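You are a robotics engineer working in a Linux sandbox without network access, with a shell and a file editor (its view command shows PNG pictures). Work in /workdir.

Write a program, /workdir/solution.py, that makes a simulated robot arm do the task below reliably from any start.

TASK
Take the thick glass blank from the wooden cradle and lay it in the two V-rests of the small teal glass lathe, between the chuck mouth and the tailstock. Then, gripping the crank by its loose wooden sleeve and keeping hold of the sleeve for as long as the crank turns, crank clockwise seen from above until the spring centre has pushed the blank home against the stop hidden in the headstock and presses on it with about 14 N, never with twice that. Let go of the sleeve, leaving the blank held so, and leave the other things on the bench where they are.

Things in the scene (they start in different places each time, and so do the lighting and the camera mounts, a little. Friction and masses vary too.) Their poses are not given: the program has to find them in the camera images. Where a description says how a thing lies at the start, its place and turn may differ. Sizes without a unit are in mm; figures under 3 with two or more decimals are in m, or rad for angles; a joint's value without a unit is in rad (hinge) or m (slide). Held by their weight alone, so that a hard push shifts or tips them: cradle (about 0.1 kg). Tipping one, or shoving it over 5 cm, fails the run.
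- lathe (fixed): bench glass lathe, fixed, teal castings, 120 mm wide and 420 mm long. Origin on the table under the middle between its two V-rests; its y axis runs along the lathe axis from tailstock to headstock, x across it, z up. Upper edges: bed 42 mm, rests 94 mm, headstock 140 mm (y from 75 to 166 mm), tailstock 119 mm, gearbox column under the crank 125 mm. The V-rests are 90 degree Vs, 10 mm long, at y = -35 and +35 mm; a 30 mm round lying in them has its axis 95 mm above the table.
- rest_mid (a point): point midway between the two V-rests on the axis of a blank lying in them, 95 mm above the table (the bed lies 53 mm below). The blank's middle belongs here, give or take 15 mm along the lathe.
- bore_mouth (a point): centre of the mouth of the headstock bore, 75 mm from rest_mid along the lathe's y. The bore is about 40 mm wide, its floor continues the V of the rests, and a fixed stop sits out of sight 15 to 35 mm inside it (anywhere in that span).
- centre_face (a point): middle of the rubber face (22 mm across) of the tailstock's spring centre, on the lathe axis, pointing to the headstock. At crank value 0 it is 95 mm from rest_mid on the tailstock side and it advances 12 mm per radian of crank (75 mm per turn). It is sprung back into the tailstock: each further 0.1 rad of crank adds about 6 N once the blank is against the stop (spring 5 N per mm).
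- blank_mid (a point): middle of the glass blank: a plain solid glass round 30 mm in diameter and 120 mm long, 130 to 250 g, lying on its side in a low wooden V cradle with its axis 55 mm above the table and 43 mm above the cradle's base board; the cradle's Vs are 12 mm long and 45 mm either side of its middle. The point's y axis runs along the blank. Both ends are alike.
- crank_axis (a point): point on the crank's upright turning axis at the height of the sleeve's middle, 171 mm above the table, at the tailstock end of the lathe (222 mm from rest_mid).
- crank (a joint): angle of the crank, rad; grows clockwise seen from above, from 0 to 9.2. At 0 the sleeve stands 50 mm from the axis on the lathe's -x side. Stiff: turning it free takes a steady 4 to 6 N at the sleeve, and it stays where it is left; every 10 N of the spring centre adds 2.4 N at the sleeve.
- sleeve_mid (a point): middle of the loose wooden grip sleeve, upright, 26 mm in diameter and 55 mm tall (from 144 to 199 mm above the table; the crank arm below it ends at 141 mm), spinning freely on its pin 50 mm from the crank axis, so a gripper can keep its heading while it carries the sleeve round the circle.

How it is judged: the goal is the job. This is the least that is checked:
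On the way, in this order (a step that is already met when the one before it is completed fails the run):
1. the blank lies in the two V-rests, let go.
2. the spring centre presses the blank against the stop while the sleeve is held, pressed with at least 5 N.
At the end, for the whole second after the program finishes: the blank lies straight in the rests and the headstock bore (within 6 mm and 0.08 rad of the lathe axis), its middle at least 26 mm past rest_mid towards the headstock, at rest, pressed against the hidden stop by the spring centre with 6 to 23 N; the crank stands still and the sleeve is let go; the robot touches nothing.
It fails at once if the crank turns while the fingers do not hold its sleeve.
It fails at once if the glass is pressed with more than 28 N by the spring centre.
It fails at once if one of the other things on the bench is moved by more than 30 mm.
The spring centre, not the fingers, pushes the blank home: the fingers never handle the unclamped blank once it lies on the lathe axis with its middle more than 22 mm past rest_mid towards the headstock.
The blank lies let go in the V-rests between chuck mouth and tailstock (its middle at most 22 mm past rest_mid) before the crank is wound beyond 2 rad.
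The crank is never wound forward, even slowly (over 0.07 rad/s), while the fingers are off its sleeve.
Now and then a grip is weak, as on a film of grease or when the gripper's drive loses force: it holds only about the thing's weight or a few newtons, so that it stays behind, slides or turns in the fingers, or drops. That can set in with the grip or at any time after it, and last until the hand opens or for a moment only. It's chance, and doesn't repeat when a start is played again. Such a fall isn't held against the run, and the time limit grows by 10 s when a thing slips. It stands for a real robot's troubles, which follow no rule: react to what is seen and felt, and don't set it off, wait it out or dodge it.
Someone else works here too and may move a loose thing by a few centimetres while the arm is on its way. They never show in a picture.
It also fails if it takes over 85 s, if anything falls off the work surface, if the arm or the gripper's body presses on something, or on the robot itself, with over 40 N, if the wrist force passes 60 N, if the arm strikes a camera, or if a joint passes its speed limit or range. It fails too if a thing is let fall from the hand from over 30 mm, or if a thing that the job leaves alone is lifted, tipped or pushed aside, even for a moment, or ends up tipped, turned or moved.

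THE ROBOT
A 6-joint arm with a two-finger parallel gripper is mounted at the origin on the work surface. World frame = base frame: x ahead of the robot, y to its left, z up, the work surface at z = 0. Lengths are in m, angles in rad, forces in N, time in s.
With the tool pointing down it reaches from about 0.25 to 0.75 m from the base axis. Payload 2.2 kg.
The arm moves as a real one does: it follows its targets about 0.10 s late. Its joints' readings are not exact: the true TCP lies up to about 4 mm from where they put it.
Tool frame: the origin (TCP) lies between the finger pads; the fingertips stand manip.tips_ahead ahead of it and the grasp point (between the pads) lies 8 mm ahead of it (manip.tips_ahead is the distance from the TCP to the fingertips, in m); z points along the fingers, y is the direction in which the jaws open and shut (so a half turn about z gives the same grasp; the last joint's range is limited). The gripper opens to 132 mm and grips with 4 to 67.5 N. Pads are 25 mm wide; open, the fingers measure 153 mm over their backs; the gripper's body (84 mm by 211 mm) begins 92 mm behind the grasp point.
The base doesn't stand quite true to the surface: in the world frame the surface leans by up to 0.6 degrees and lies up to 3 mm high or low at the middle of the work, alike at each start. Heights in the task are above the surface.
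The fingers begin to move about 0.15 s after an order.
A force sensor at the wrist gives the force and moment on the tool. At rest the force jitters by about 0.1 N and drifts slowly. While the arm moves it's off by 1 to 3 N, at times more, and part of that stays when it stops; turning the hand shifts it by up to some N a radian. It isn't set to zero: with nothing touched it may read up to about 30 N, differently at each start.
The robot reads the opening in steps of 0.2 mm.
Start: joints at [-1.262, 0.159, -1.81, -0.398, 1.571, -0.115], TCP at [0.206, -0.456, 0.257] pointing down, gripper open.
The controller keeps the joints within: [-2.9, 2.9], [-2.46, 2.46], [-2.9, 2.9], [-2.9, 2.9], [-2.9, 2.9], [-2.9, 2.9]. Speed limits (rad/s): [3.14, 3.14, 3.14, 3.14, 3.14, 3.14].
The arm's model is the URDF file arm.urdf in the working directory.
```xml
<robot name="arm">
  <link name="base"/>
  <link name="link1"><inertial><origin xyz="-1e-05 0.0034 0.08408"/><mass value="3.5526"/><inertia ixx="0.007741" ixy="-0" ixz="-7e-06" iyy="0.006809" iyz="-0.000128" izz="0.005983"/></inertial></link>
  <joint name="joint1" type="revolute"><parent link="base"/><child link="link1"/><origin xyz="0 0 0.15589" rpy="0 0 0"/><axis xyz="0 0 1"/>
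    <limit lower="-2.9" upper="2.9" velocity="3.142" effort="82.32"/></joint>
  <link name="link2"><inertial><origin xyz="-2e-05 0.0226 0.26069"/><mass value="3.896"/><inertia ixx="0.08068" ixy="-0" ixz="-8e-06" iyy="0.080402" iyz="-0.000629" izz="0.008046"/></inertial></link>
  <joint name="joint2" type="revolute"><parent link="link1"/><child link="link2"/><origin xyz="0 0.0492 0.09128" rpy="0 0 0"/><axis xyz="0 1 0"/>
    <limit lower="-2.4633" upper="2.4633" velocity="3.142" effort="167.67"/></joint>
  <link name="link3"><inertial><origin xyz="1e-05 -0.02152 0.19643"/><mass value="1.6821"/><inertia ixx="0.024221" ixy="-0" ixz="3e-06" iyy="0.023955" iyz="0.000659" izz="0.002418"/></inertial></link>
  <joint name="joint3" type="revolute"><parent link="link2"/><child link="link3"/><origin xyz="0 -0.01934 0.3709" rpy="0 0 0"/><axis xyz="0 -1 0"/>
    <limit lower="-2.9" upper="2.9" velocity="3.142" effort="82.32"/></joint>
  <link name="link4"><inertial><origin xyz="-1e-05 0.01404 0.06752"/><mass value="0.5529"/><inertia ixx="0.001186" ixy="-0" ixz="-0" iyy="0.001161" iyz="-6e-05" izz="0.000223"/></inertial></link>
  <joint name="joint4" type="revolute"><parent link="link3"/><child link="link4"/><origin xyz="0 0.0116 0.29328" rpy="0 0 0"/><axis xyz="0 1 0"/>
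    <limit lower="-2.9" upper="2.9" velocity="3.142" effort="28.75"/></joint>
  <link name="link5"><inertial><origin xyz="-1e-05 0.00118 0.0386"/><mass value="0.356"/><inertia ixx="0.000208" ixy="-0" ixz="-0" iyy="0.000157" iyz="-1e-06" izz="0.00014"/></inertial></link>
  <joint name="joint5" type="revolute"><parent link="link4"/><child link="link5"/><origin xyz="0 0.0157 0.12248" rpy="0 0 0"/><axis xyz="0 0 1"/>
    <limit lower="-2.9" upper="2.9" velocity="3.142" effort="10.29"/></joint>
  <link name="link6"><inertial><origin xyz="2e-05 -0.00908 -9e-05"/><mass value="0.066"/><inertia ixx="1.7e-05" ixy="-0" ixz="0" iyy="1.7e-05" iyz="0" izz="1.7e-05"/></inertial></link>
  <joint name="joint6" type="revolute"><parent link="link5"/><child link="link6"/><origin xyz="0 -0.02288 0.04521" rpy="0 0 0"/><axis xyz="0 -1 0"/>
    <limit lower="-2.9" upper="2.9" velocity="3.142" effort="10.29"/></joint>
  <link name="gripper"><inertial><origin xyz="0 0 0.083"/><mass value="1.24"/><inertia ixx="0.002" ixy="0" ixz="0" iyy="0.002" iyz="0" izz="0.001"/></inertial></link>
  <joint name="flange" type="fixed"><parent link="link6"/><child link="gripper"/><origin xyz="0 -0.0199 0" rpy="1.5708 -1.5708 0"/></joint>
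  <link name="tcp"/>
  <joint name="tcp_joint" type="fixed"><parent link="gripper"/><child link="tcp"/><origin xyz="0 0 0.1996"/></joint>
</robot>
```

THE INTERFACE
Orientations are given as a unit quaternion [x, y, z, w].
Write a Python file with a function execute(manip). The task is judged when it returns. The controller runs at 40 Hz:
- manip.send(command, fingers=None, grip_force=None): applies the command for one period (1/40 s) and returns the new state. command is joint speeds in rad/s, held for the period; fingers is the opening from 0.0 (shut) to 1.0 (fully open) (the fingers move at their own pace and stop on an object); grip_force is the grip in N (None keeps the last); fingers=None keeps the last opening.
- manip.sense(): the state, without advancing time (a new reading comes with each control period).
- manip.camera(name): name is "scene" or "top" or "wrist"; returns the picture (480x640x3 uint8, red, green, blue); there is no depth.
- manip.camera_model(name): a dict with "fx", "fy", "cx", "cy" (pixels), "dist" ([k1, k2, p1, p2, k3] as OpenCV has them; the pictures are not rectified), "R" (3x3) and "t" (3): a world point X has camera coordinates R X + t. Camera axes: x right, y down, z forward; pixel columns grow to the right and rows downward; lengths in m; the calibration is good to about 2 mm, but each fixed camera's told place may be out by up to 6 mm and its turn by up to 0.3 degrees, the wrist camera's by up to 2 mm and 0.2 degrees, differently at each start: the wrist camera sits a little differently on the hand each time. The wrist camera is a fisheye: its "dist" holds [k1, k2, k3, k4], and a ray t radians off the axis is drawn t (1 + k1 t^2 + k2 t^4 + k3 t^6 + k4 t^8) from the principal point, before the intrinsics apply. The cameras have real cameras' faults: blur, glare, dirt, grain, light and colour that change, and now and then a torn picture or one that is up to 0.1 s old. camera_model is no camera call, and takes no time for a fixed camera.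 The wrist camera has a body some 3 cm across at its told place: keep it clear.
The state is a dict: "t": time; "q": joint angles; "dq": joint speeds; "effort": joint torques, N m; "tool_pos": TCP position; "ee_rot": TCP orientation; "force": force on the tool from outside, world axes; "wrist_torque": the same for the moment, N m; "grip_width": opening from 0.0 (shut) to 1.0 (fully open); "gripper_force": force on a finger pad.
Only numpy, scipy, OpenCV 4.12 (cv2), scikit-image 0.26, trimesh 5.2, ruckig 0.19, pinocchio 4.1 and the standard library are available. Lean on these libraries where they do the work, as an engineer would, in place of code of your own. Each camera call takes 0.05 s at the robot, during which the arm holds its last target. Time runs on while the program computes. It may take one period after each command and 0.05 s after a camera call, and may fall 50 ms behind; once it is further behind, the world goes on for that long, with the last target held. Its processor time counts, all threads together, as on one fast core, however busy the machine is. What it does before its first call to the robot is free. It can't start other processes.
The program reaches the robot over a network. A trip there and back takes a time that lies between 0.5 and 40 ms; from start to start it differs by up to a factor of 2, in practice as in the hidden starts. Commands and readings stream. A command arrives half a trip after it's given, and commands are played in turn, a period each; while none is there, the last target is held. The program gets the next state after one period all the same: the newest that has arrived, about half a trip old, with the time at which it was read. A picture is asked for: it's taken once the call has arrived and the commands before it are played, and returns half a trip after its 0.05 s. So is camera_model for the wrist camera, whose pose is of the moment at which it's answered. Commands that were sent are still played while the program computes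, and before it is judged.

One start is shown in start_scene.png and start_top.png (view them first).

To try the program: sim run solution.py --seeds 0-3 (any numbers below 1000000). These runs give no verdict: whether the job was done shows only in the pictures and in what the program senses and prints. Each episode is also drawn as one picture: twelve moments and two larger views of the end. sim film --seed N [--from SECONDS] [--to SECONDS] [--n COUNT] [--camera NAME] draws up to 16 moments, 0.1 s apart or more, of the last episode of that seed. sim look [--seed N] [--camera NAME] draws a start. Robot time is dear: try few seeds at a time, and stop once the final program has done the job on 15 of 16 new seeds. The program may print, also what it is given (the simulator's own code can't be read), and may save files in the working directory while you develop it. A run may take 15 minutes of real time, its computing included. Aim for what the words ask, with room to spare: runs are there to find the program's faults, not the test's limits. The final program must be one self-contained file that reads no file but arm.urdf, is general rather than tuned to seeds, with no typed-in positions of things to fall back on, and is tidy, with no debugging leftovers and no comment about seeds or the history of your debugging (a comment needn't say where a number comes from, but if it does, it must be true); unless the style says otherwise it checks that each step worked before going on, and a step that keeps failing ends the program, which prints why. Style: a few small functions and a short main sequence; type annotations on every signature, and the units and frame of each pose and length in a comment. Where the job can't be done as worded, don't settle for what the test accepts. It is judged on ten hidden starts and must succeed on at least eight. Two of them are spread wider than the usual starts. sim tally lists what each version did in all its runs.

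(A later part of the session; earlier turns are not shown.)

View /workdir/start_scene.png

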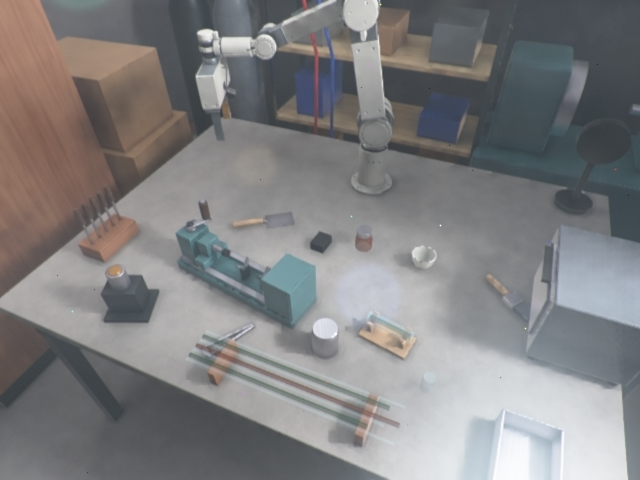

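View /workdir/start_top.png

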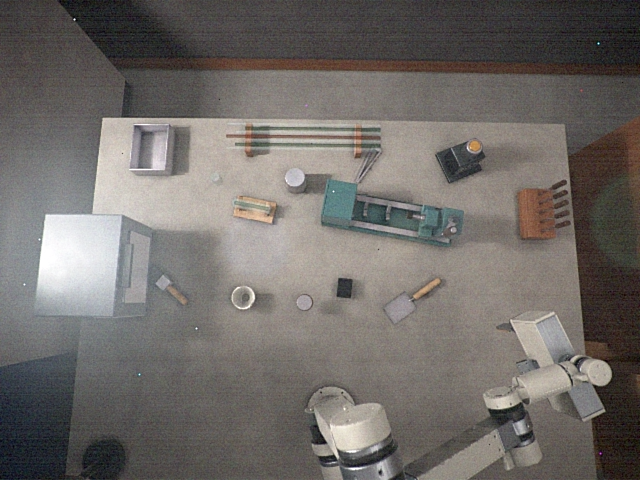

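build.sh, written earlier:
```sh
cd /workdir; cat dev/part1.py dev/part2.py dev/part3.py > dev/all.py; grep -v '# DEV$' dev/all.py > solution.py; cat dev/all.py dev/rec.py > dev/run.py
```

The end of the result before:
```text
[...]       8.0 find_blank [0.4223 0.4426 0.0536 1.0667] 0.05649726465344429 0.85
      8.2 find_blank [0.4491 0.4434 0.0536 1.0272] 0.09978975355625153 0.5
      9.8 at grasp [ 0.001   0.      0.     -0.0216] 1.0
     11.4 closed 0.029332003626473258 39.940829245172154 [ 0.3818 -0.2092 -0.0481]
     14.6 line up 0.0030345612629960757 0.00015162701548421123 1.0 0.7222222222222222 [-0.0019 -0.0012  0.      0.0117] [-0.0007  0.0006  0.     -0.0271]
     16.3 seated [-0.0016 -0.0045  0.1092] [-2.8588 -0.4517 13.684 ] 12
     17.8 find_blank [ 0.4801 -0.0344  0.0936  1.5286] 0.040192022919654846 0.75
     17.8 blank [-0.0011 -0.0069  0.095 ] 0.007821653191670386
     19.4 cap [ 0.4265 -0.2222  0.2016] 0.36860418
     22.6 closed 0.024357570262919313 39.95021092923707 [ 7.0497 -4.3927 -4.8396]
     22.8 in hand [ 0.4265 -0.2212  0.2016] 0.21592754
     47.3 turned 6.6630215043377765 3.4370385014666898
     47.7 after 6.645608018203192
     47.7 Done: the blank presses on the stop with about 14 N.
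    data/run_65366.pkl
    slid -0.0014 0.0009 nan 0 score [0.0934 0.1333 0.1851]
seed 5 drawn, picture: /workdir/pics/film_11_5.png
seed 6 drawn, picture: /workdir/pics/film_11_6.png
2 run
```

```bash
cd /workdir; python dev/show.py data/run_82808.pkl 18.5 44; cp data/g0.png data/g2.png; python dev/show.py data/run_82808.pkl 12.8 15.5; cp data/g0.png data/g1.png;  python dev/show.py data/run_65366.pkl 20.5 49
```

View /workdir/data/g2.png

View /workdir/data/g0.png

View /workdir/data/g1.png

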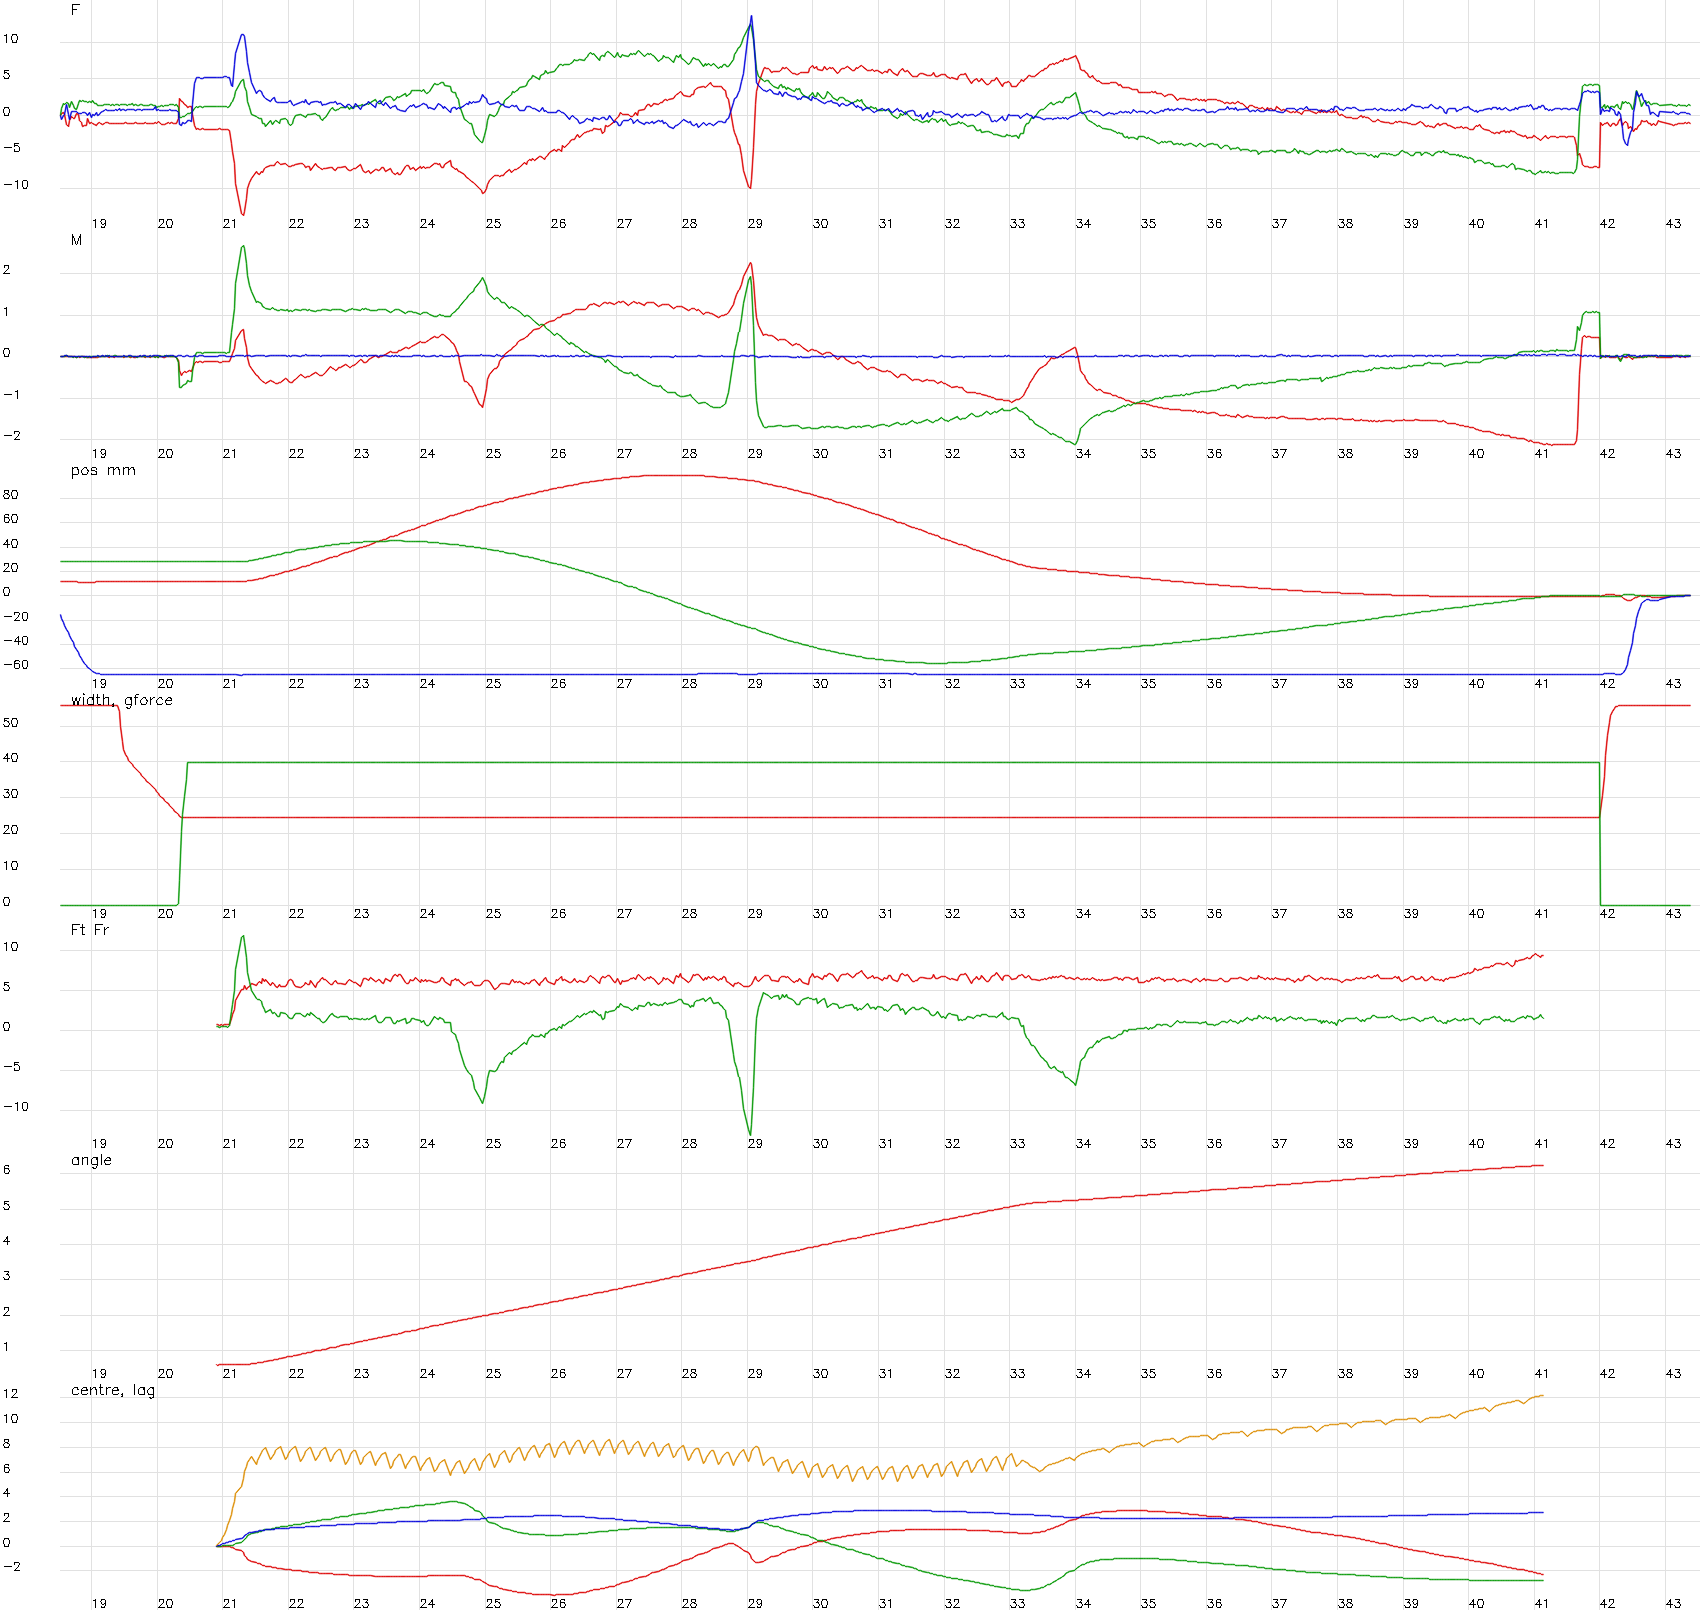

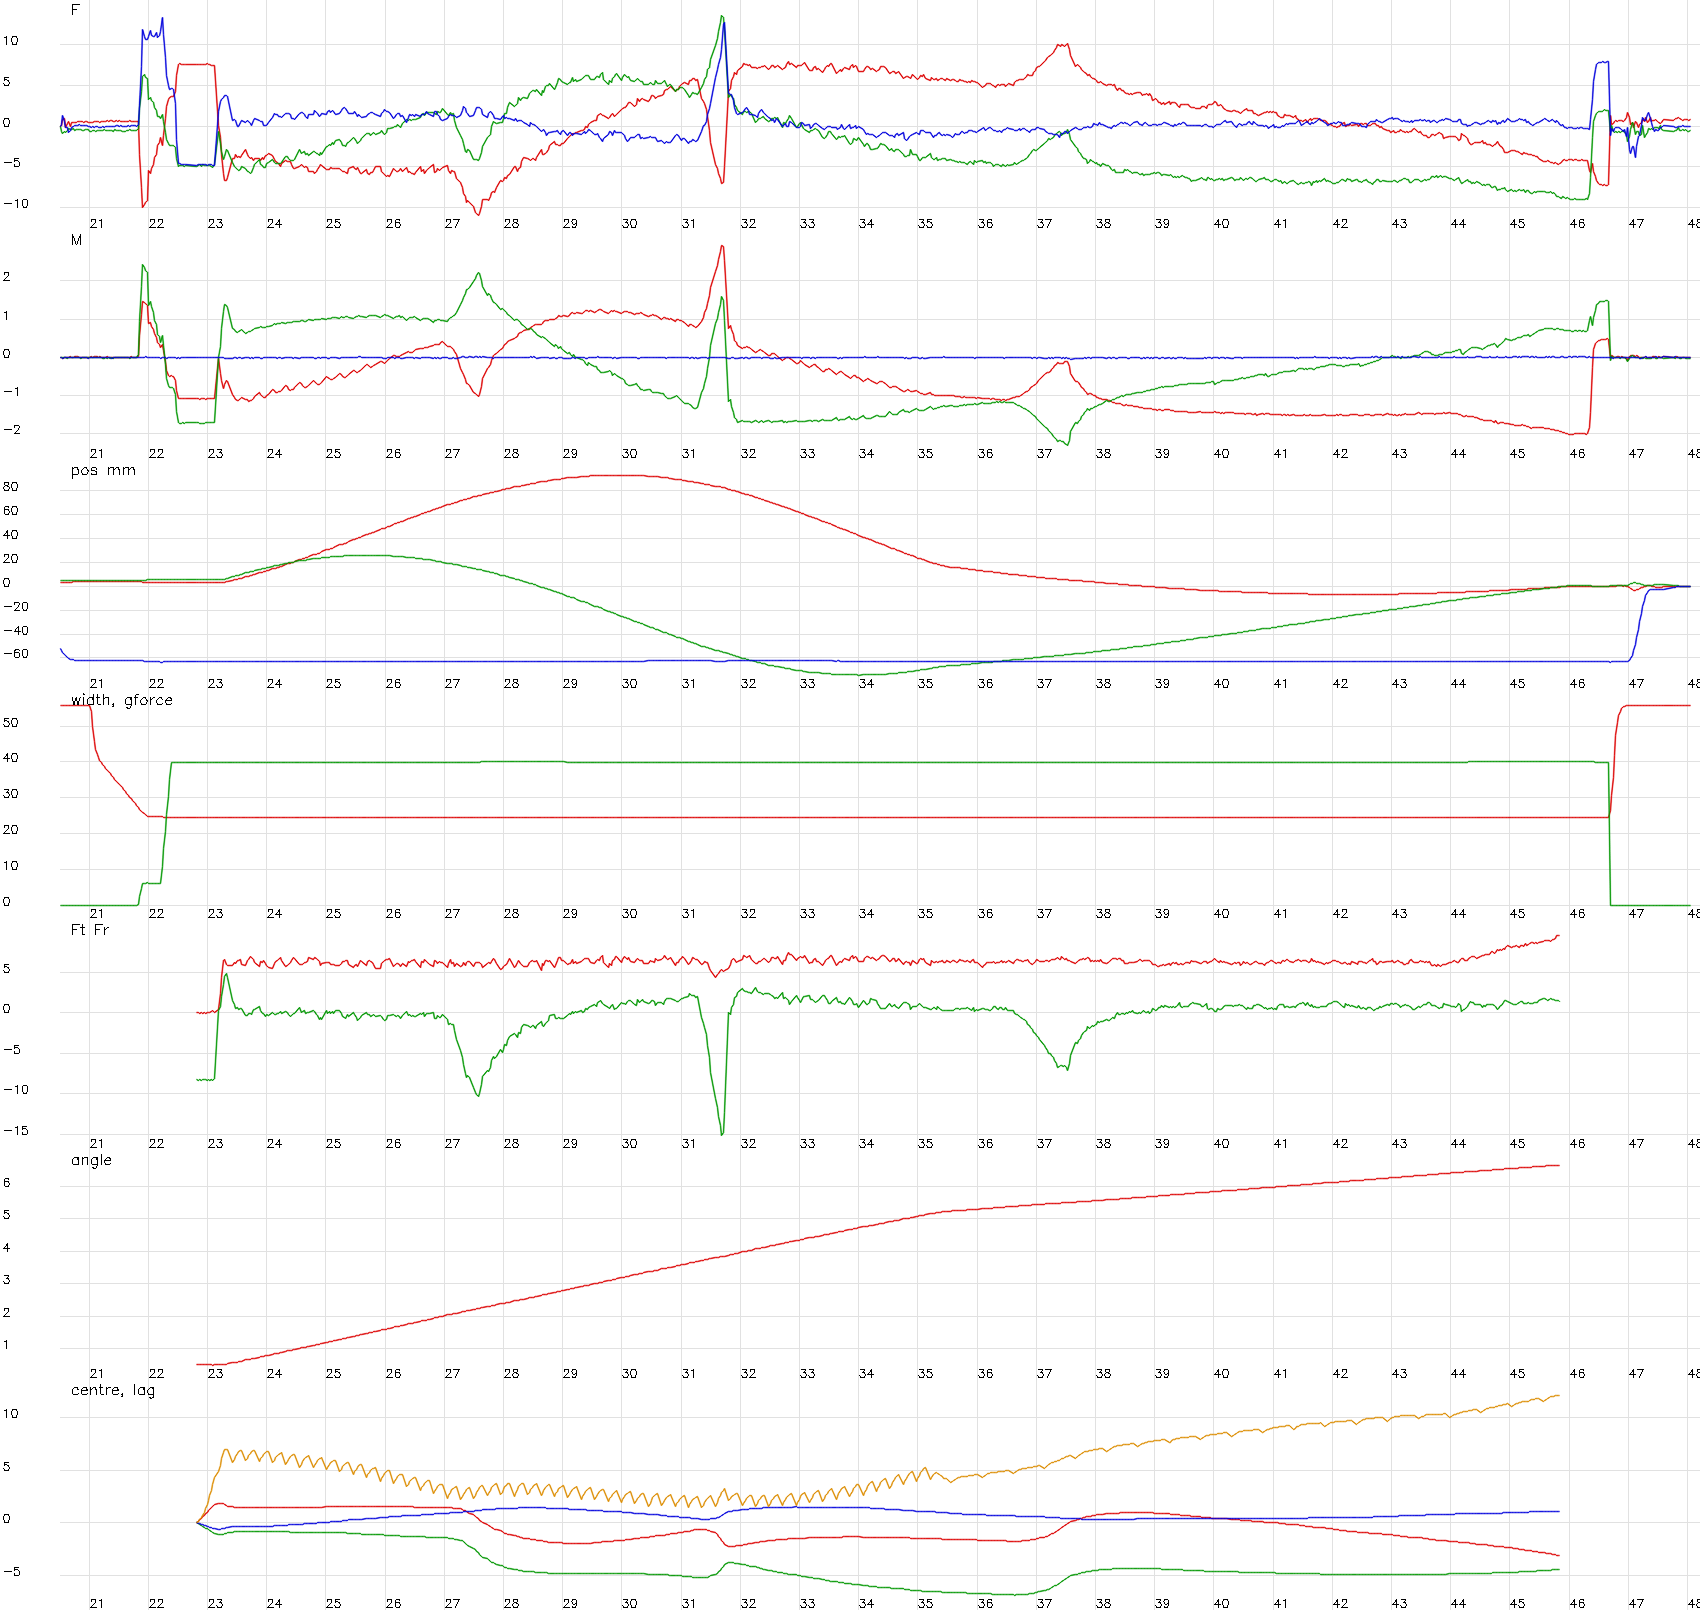

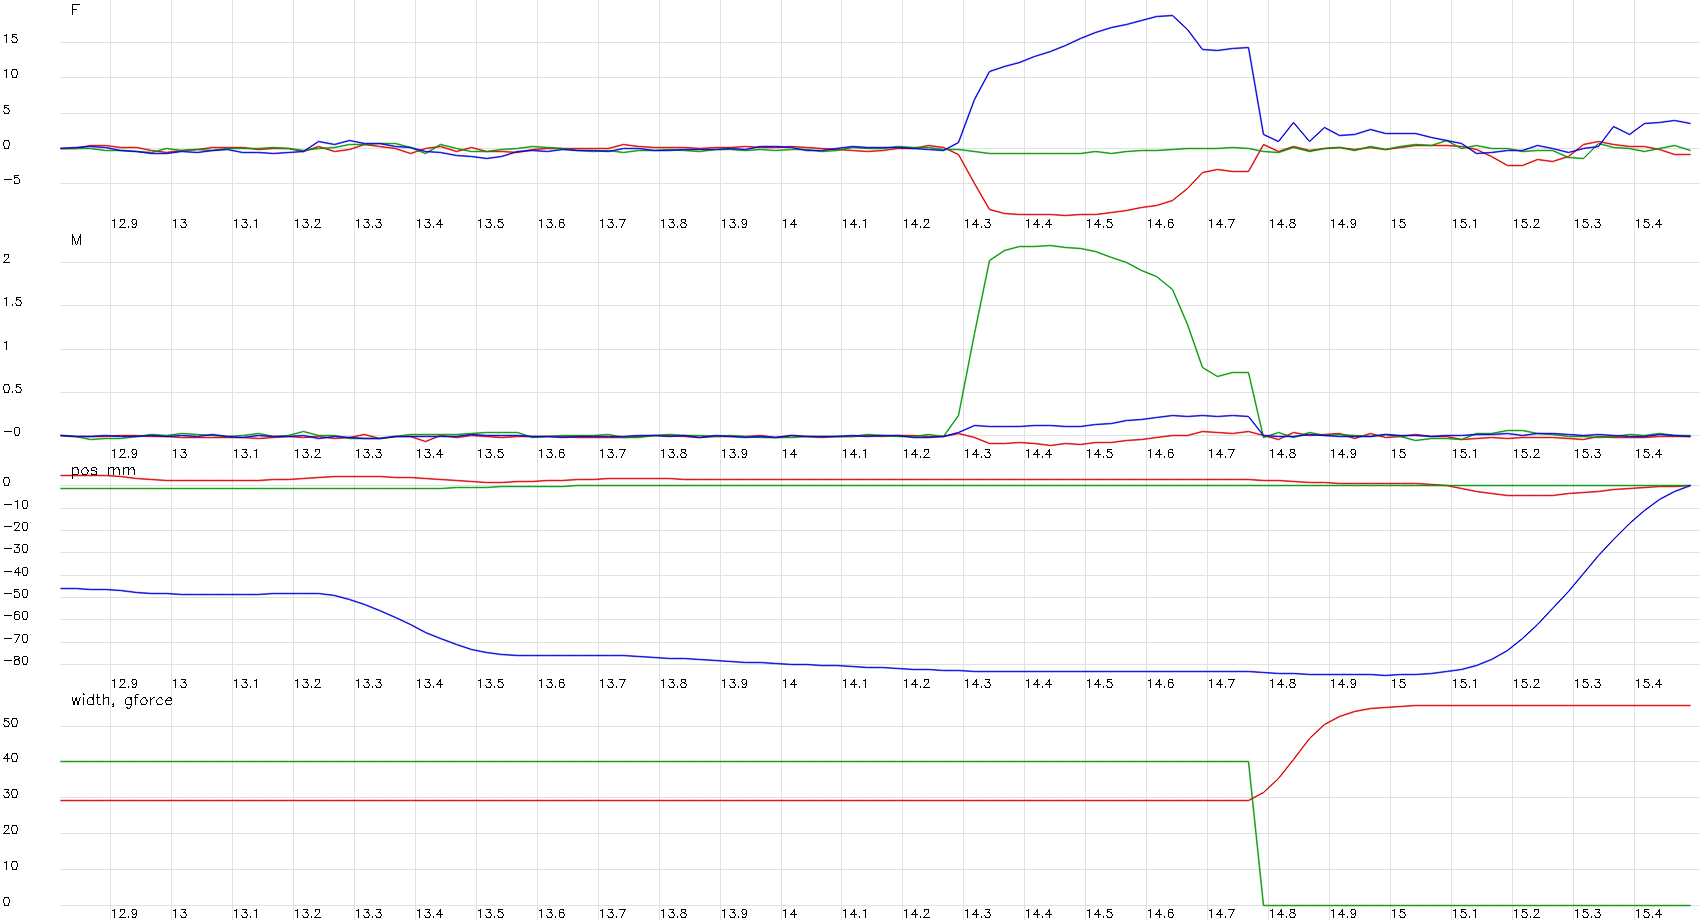

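```bash
cd /workdir; python - <<'E'
s=open('dev/part2.py').read()
a=s.index('def find_blank'); b=s.index('def triangulate')
s=s[:a]+'''def over_lathe(lathe: Array, points: Array) -> Array:
    """Which world points (m) lie above the lathe's bed."""
    x, y, z = np.moveaxis(to_local(lathe, points), -1, 0)
    return (np.abs(x) < 0.06) & (y > -0.254) & (y < 0.166) & (z > 0.04)


def find_blank(view: View, lathe: Array, near: Array, radius: float, heights: Sequence[float]) -> Array | None:
    """Pose of the blank's middle, if it is seen within radius (m) of near at one of the heights (m, world)."""
    best, best_contrast = None, 0.012
    for z in heights:
        grid = level_grid(np.array([near[0], near[1], z]), radius + 0.07, 0.002 if radius < 0.1 else 0.003)
        close, over = np.linalg.norm(grid[..., :2] - near[:2], axis=-1) < radius, over_lathe(lathe, grid)
        for channel, allowed in ((GREEN, close & ~over), (GREEN_ON_TEAL, close & over)):
            if allowed.any():
                pose, contrast = match(colour_map(view, grid, channel), grid, CORE_PARTS, 30, allowed)
                pose, share = fit_edges([view], pose, CORE_EDGES, channel, (0.006, 0.004))
                print("find_blank", pose, round(contrast, 3), share)  # DEV
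                if contrast > best_contrast and share > 0.65:
                    best, best_contrast = pose, contrast
    return best


'''+s[b:]
s=s.replace('''    pose, _ = max((match(np.clip(colour_map(view, grid, WOOD), 0, 0.15), grid, CRADLE_PARTS,
                         np.arange(15) * np.pi / 15, allowed) for view in views), key=lambda found: found[1])
    return np.array([pose[0], pose[1], CRADLE_AXIS_Z, pose[3]])''','''    matches = [match(np.clip(colour_map(view, grid, WOOD), 0, 0.15), grid, CRADLE_PARTS, 15, allowed) for view in views]
    return max(matches, key=lambda found: found[1])[0]''').replace("Rough pose of the blank in its cradle: the best match of the board","Rough pose of the cradle: the best match of its board")
open('dev/part2.py','w').write(s)
s=open('dev/part1.py').read()
s=s.replace("headings: Array,\n","turns: int,\n").replace("for heading in headings:","for heading in np.arange(turns) * np.pi / turns:").replace('''"""The pose on the grid at which the weakest part of a pattern shows best, and its contrast."""''','''"""The allowed grid pose, of so many turns in 180 degrees, where a pattern's weakest part shows best.

    Also returns that part's contrast.
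    """''')
open('dev/part1.py','w').write(s)
s=open('dev/part3.py').read()
def R(a,b):
    global s
    assert a in s,a
    s=s.replace(a,b)
R("find_blank(arm.look(), place, 0.09, [(lathe[2] + CRADLE_AXIS_Z, GREEN)])","find_blank(arm.look(), lathe, place, 0.09, [lathe[2] + CRADLE_AXIS_Z])")
R("    kinds = [(lathe[2] + BLANK_RADIUS, GREEN), (lathe[2] + CRADLE_AXIS_Z, GREEN), (lathe[2] + 0.08, GREEN_ON_TEAL)]\n","    heights = lathe[2] + np.array([BLANK_RADIUS, CRADLE_AXIS_Z, AXIS_Z])\n")
R("find_blank(view, view.eye, 0.22, kinds)","find_blank(view, lathe, view.eye, 0.22, heights)")
R("find_blank(view, guess, 0.05, kinds)","find_blank(view, lathe, guess, 0.05, heights)")
R("def pick(arm: Arm, blank: Array)","def pick(arm: Arm, lathe: Array, blank: Array)")
R("    kinds = [(blank[2], GREEN), (blank[2], GREEN_ON_TEAL)]\n","")
R("find_blank(arm.look(), blank, 0.06, kinds)","find_blank(arm.look(), lathe, blank, 0.07, [blank[2]])")
R('''        view = arm.look(settle=0.15)
        seen, share = max((fit_edges([view], blank, CORE_EDGES, channel, (0.008, 0.004)) for _, channel in kinds),
                          key=lambda fit: fit[1])
''','''        channel = GREEN_ON_TEAL if over_lathe(lathe, blank[:3]) else GREEN
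        seen, share = fit_edges([arm.look(settle=0.15)], blank, CORE_EDGES, channel, (0.008, 0.004))
''')
R("pick(arm, blank) and","pick(arm, lathe, blank) and")
R("find_blank(arm.look(), rests, 0.04, [(rests[2], GREEN_ON_TEAL)])","find_blank(arm.look(), lathe, rests, 0.04, [rests[2]])")
R("PRESS_RISE = 2.9","PRESS_RISE = 3.0")
R('''        if not arm.holds(SLEEVE_DIAMETER) or (angle > start + 0.12 and np.mean(recent) < np.fmax(2.0, 0.6 * free)):
            return angle, None
''','''        slack = np.mean(recent) + 0.15 * abs(arm.force(8) @ radial) < np.fmax(2.0, 0.6 * free)
        if not arm.holds(SLEEVE_DIAMETER) or (slack and angle > start + 0.12):
            return angle, None
''')
a=s.index('def let_go'); b=s.index('def clamp_blank')
s=s[:a]+'''def let_go(arm: Arm, backward: Array) -> None:
    """Ease the push on the sleeve (felt along the world direction backward) without reversing it, and open."""
    for _ in range(40):
        excess = arm.force() - 2.0 * backward
        if excess @ backward < 1.0:
            break
        arm.nudge(give(excess + 2 * (excess @ backward) * backward))
    print("eased", arm.force() @ backward, arm.force())  # DEV
    arm.open(SLEEVE_OPENING)
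    arm.rise(TRAVEL_Z - 0.01)


'''+s[b:]
R('''        try:
            angle, rise = turn(arm, lathe, angle, loads)
        finally:
            let_go(arm)
''','''        angle, rise = turn(arm, lathe, angle, loads)
        if rise is None:
            arm.move(np.append(arm.state["tool_pos"], arm.pose[3]))
        let_go(arm, outward(lathe, angle - np.pi / 2))
''')
open('dev/part3.py','w').write(s)
E
sh dev/build.sh; cat dev/all.py > dev/t.py; cat >> dev/t.py <<'E'
import pickle,glob,time
cv2.setNumThreads(1)
np.set_printoptions(precision=3,suppress=True,linewidth=150)
for f,l in (('82808',[0.5974,0.0608,-0.0037,1.4839]),('65366',[0.4816,-0.0275,-0.0014,1.5208]),('98955',[0.5883,0.1261,-0.0034,1.7528])):
    log,sh,D=pickle.load(open('data/run_%s.pkl'%f,'rb')); l=np.array(l)
    for n,m,fr,s in sh[2:5]:
        v=make_view(fr,m,True); t=time.process_time(); print(f,s['t'],find_blank(v,l,v.eye,.22,l[2]+np.array([.015,.055,.095])),time.process_time()-t)
E
python dev/t.py
```

```text
find_blank [ 0.57  -0.197  0.011  2.937] 0.046 0.3
find_blank [ 0.586 -0.196  0.051  3.06 ] 0.029 0.45
find_blank [ 0.554 -0.078  0.051  1.103] 0.018 0.3
find_blank [0.43  0.025 0.091 2.   ] 0.026 0.5263157894736842
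find_blank [ 0.606 -0.063  0.091  1.496] 0.021 0.4
82808 2.275 None 1.091384489
find_blank [ 0.61  -0.037  0.011  1.292] 0.054 0.3
find_blank [0.483 0.202 0.051 1.791] 0.02 0.5555555555555556
find_blank [ 0.534 -0.158  0.051  1.028] 0.024 0.4
find_blank [0.815 0.001 0.091 1.578] 0.025 0.95
find_blank [ 0.55  -0.131  0.091  0.95 ] 0.027 0.35
82808 3.4583 [0.815 0.001 0.091 1.578] 1.113541219
find_blank [0.469 0.274 0.011 1.773] 0.041 0.95
find_blank [0.472 0.262 0.051 1.777] 0.045 1.0
find_blank [0.598 0.062 0.051 2.08 ] 0.015 0.35
find_blank [0.474 0.248 0.091 1.782] 0.044 1.0
find_blank [ 0.568 -0.008  0.091  1.791] 0.016 0.45
82808 5.1333 [0.472 0.262 0.051 1.777] 1.1550173590000004
find_blank [ 0.465 -0.286  0.014  3.009] 0.044 0.35
find_blank [ 0.46  -0.283  0.054 -0.037] 0.032 0.45
find_blank [ 0.48  -0.102  0.054  2.001] 0.019 0.55
find_blank [ 0.365 -0.273  0.094  1.263] 0.021 0.35
find_blank [ 0.455 -0.127  0.094  1.508] 0.02 0.5
65366 1.8667 None 1.1461972749999996
find_blank [ 0.456 -0.124  0.014  1.665] 0.05 0.35
find_blank [ 0.5   -0.278  0.054  1.363] 0.026 0.4
find_blank [ 0.459 -0.119  0.054  1.619] 0.016 0.45
find_blank [ 0.453 -0.292  0.094  3.002] 0.032 0.45
find_blank [ 0.416 -0.216  0.094  1.517] 0.016 0.35
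65366 3.05 None 1.126669615
find_blank [0.423 0.443 0.014 1.044] 0.036 0.85
find_blank [0.423 0.444 0.054 1.046] 0.045 0.9
find_blank [0.425 0.446 0.094 1.051] 0.043 0.95
65366 6.3583 [0.423 0.444 0.054 1.046] 0.6893535590000006
find_blank [ 0.631 -0.131  0.012  0.021] 0.047 0.35
find_blank [ 0.633 -0.124  0.052  0.029] 0.047 0.35
find_blank [0.599 0.06  0.052 2.28 ] 0.012 0.45
find_blank [ 0.819 -0.086  0.092  1.587] 0.032 0.95
find_blank [ 0.597 -0.003  0.092  1.568] 0.012 0.45
98955 2.4667 [ 0.819 -0.086  0.092  1.587] 1.1776906239999994
find_blank [0.587 0.023 0.012 1.922] 0.048 0.25
find_blank [0.441 0.239 0.052 1.76 ] 0.059 1.0
find_blank [0.587 0.033 0.052 1.887] 0.013 0.45
find_blank [0.456 0.231 0.092 1.761] 0.056 1.0
find_blank [0.514 0.174 0.092 0.248] 0.013 0.55
98955 3.575 [0.441 0.239 0.052 1.76 ] 1.1850191110000008
find_blank [0.443 0.243 0.012 1.774] 0.051 0.9
find_blank [0.442 0.242 0.052 1.769] 0.06 1.0
find_blank [0.528 0.23  0.052 1.754] 0.012 0.55
find_blank [0.442 0.242 0.092 1.767] 0.058 0.85
find_blank [0.516 0.239 0.092 1.735] 0.011 0.6
98955 5.0917 [0.442 0.242 0.052 1.769] 1.1820987179999989
```

```bash
cd /workdir; python - <<'E'
def edit(fn,*pairs):
    s=open(fn).read()
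    for a,b in pairs:
        assert a in s,a
        s=s.replace(a,b)
    open(fn,'w').write(s)
edit('dev/part1.py',
('''# Colour channels, as weights on log red, green and blue.
TEAL, WOOD, BROWN = (-1.0, 0.7, 0.3), (1.0, 0.0, -1.0), (0.8, -1.1, -0.1)
GREEN, GREEN_ON_TEAL = (-0.5, 1.0, -0.5), (-0.1, 1.0, -0.9)
''','''TEAL, WOOD, BROWN = [(-1.0, 0.7, 0.3)], [(1.0, 0.0, -1.0)], [(0.8, -1.1, -0.1)]
GREEN = [(-0.5, 1.0, -0.5), (-0.1, 1.0, -0.9)]  # the first is blind to wood, the second to teal
'''),
("\n\nTEAL,","\nChannel = Sequence[tuple[float, float, float]]  # the least of these weighted sums of log red, green, blue\n\nTEAL,"),
("channel: Sequence[float]","channel: Channel"),
("    return colours @ np.float32(channel)","    return np.min([colours @ np.float32(weights) for weights in channel], axis=0)"),
("        image[HAND_ROW:] = np.nan\n    return View(image, model)","        image[HAND_ROW:] = np.nan\n    return View(image - np.median(image[60:HAND_ROW:6, 120:520:6], axis=(0, 1)), model)"),
("# log of red, green and blue","# log of red, green and blue, relative to the prevailing colour"))
s=open('dev/part2.py').read()
a=s.index('def over_lathe'); b=s.index('def triangulate')
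s=s[:a]+'''def find_blank(view: View, near: Array, radius: float, heights: Sequence[float]) -> Array | None:
    """Pose of the blank's middle, if it is seen within radius (m) of near at one of the heights (m, world)."""
    best, best_contrast = None, 0.012
    for z in heights:
        grid = level_grid(np.array([near[0], near[1], z]), radius + 0.07, 0.002 if radius < 0.1 else 0.003)
        allowed = (np.linalg.norm(grid[..., :2] - near[:2], axis=-1) < radius) & reachable(grid)
        pose, contrast = match(colour_map(view, grid, GREEN), grid, CORE_PARTS, 30, allowed)
        pose, share = fit_edges([view], pose, CORE_EDGES, GREEN, (0.006, 0.004))
        print("find_blank", pose, round(contrast, 3), share)  # DEV
        if contrast > best_contrast and share > 0.65:
            best, best_contrast = pose, contrast
    return best


'''+s[b:]
open('dev/part2.py','w').write(s)
edit('dev/part3.py',("find_blank(arm.look(), lathe,","find_blank(arm.look(),"),("find_blank(view, lathe,","find_blank(view,"),("def pick(arm: Arm, lathe: Array, blank: Array)","def pick(arm: Arm, blank: Array)"),("pick(arm, lathe, blank)","pick(arm, blank)"),
("        channel = GREEN_ON_TEAL if over_lathe(lathe, blank[:3]) else GREEN\n",""),("CORE_EDGES, channel,","CORE_EDGES, GREEN,"),("GREEN_ON_TEAL","GREEN"))
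E
sh dev/build.sh; cat dev/all.py > dev/t.py; cat >> dev/t.py <<'E'
import pickle,glob,time
cv2.setNumThreads(1)
np.set_printoptions(precision=3,suppress=True,linewidth=150)
o=[]
for f,l in (('82808',[0.5974,0.0608,-0.0037,1.4839]),('65366',[0.4816,-0.0275,-0.0014,1.5208]),('98955',[0.5883,0.1261,-0.0034,1.7528])):
    log,sh,D=pickle.load(open('data/run_%s.pkl'%f,'rb')); l=np.array(l); row=[]
    for i,(n,m,fr,s) in enumerate(sh[2:9]):
        v=make_view(fr,m,True); t=time.process_time(); print(f,s['t'],find_blank(v,v.eye,.22,l[2]+np.array([.015,.055,.095])),time.process_time()-t)
        if i in(1,3,5,6): row.append(np.clip(128+1000*np.nan_to_num(np.min([v.image@np.float32(w) for w in GREEN],0))[:310,100:540],0,255))
    o.append(np.hstack(row))
cv2.imwrite('data/g0.png',np.vstack(o).astype(np.uint8))
E
python dev/t.py
```

View /workdir/data/g0.png

```text
find_blank [ 0.401 -0.269  0.011  2.171] 0.021 0.5
find_blank [ 0.402 -0.251  0.051  2.173] 0.022 0.5
find_blank [0.43  0.025 0.091 2.   ] 0.026 0.5263157894736842
82808 2.275 None 0.7203162860000001
find_blank [ 0.61  -0.038  0.011  1.344] 0.022 0.4
find_blank [0.483 0.202 0.051 1.791] 0.02 0.5555555555555556
find_blank [0.456 0.198 0.091 2.017] 0.02 0.4444444444444444
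82808 3.4583 None 0.7114470670000002
find_blank [0.471 0.264 0.011 1.78 ] 0.041 0.95
find_blank [0.472 0.26  0.051 1.777] 0.045 0.95
find_blank [0.474 0.249 0.091 1.782] 0.044 0.95
82808 5.1333 [0.472 0.26  0.051 1.777] 0.7009614900000001
find_blank [0.469 0.262 0.011 1.749] 0.036 0.7
find_blank [0.471 0.261 0.051 1.777] 0.053 1.0
find_blank [0.475 0.25  0.091 1.776] 0.048 1.0
82808 6.5583 [0.471 0.261 0.051 1.777] 0.7299283129999998
find_blank [0.467 0.262 0.011 1.778] 0.057 0.5263157894736842
find_blank [0.473 0.249 0.051 1.778] 0.056 0.8823529411764706
find_blank [0.478 0.236 0.091 1.775] 0.034 0.8
82808 8.5583 [0.473 0.249 0.051 1.778] 0.7196375719999999
find_blank [0.594 0.066 0.011 1.38 ] 0.03 0.3
find_blank [0.592 0.063 0.051 1.476] 0.039 0.5
find_blank [0.598 0.06  0.091 1.481] 0.055 0.5263157894736842
82808 12.7667 None 0.7274300900000004
find_blank [0.601 0.112 0.011 1.43 ] 0.035 0.35
find_blank [0.596 0.06  0.051 1.467] 0.041 0.85
find_blank [0.597 0.059 0.091 1.483] 0.046 1.0
82808 15.925 [0.597 0.059 0.091 1.483] 0.7311364099999995
find_blank [ 0.34  -0.285  0.014  1.24 ] 0.025 0.35
find_blank [ 0.357 -0.27   0.054  1.228] 0.024 0.4
find_blank [ 0.368 -0.26   0.094  1.348] 0.025 0.4
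65366 1.8667 None 0.7144867599999998
find_blank [ 0.497 -0.135  0.014  1.336] 0.019 0.5
find_blank [ 0.355 -0.253  0.054  1.326] 0.022 0.55
find_blank [0.614 0.069 0.094 0.969] 0.025 0.29411764705882354
65366 3.05 None 0.6866996490000004
find_blank [0.423 0.444 0.014 1.044] 0.039 0.85
find_blank [0.424 0.445 0.054 1.044] 0.043 0.85
find_blank [0.425 0.447 0.094 1.051] 0.041 1.0
65366 6.3583 [0.424 0.445 0.054 1.044] 0.6866842090000009
find_blank [0.408 0.414 0.014 1.088] 0.042 0.5263157894736842
find_blank [0.423 0.443 0.054 1.067] 0.044 0.85
find_blank [0.422 0.445 0.094 1.05 ] 0.042 1.0
65366 7.825 [0.423 0.443 0.054 1.067] 0.7058238330000002
find_blank [0.416 0.423 0.014 1.036] 0.041 0.47058823529411764
find_blank [0.423 0.442 0.054 1.053] 0.041 1.0
find_blank [0.436 0.47  0.094 1.043] 0.03 0.8823529411764706
65366 9.7583 [0.423 0.442 0.054 1.053] 0.7128591479999997
find_blank [ 0.49  -0.082  0.014  1.506] 0.04 0.5789473684210527
find_blank [ 0.485 -0.066  0.054  1.595] 0.04 0.35294117647058826
find_blank [ 0.487 -0.035  0.094  1.5  ] 0.036 0.5789473684210527
65366 14.6167 None 0.7290000110000001
find_blank [ 0.486 -0.075  0.014  1.482] 0.033 0.45
find_blank [ 0.479 -0.074  0.054  1.545] 0.031 0.55
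find_blank [ 0.48  -0.035  0.094  1.531] 0.038 0.7
65366 17.6 [ 0.48  -0.035  0.094  1.531] 0.7207100749999995
find_blank [0.624 0.078 0.012 1.755] 0.012 0.5
find_blank [0.598 0.06  0.052 2.282] 0.012 0.45
find_blank [0.43  0.061 0.092 2.225] 0.013 0.5294117647058824
98955 2.4667 None 0.7194841039999993
find_blank [0.427 0.249 0.012 1.742] 0.041 0.9
find_blank [0.441 0.239 0.052 1.764] 0.058 1.0
find_blank [0.456 0.231 0.092 1.761] 0.055 1.0
98955 3.575 [0.441 0.239 0.052 1.764] 0.7287648909999991
find_blank [0.443 0.243 0.012 1.78 ] 0.05 0.8
find_blank [0.442 0.242 0.052 1.773] 0.058 1.0
find_blank [0.442 0.242 0.092 1.766] 0.056 0.85
98955 5.0917 [0.442 0.242 0.052 1.773] 0.7462654029999989
find_blank [0.436 0.261 0.012 1.731] 0.049 0.65
find_blank [0.442 0.241 0.052 1.764] 0.069 1.0
find_blank [0.444 0.239 0.092 1.762] 0.057 0.8947368421052632
98955 6.5333 [0.442 0.241 0.052 1.764] 0.7313271619999995
find_blank [0.438 0.243 0.012 1.815] 0.064 0.47368421052631576
find_blank [0.443 0.232 0.052 1.775] 0.06 0.9411764705882353
find_blank [0.449 0.21  0.092 1.762] 0.032 0.7058823529411765
98955 8.375 [0.443 0.232 0.052 1.775] 0.7223958059999998
find_blank [0.585 0.144 0.012 1.67 ] 0.036 0.3
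find_blank [0.591 0.126 0.052 1.748] 0.053 0.5263157894736842
find_blank [0.592 0.123 0.092 1.746] 0.053 0.7058823529411765
98955 11.6833 [0.592 0.123 0.092 1.746] 0.7122308780000015
find_blank [0.586 0.126 0.012 1.814] 0.037 0.55
find_blank [0.588 0.125 0.052 1.74 ] 0.042 0.75
find_blank [0.589 0.124 0.092 1.753] 0.055 1.0
98955 13.8167 [0.589 0.124 0.092 1.753] 0.7383174090000004
```

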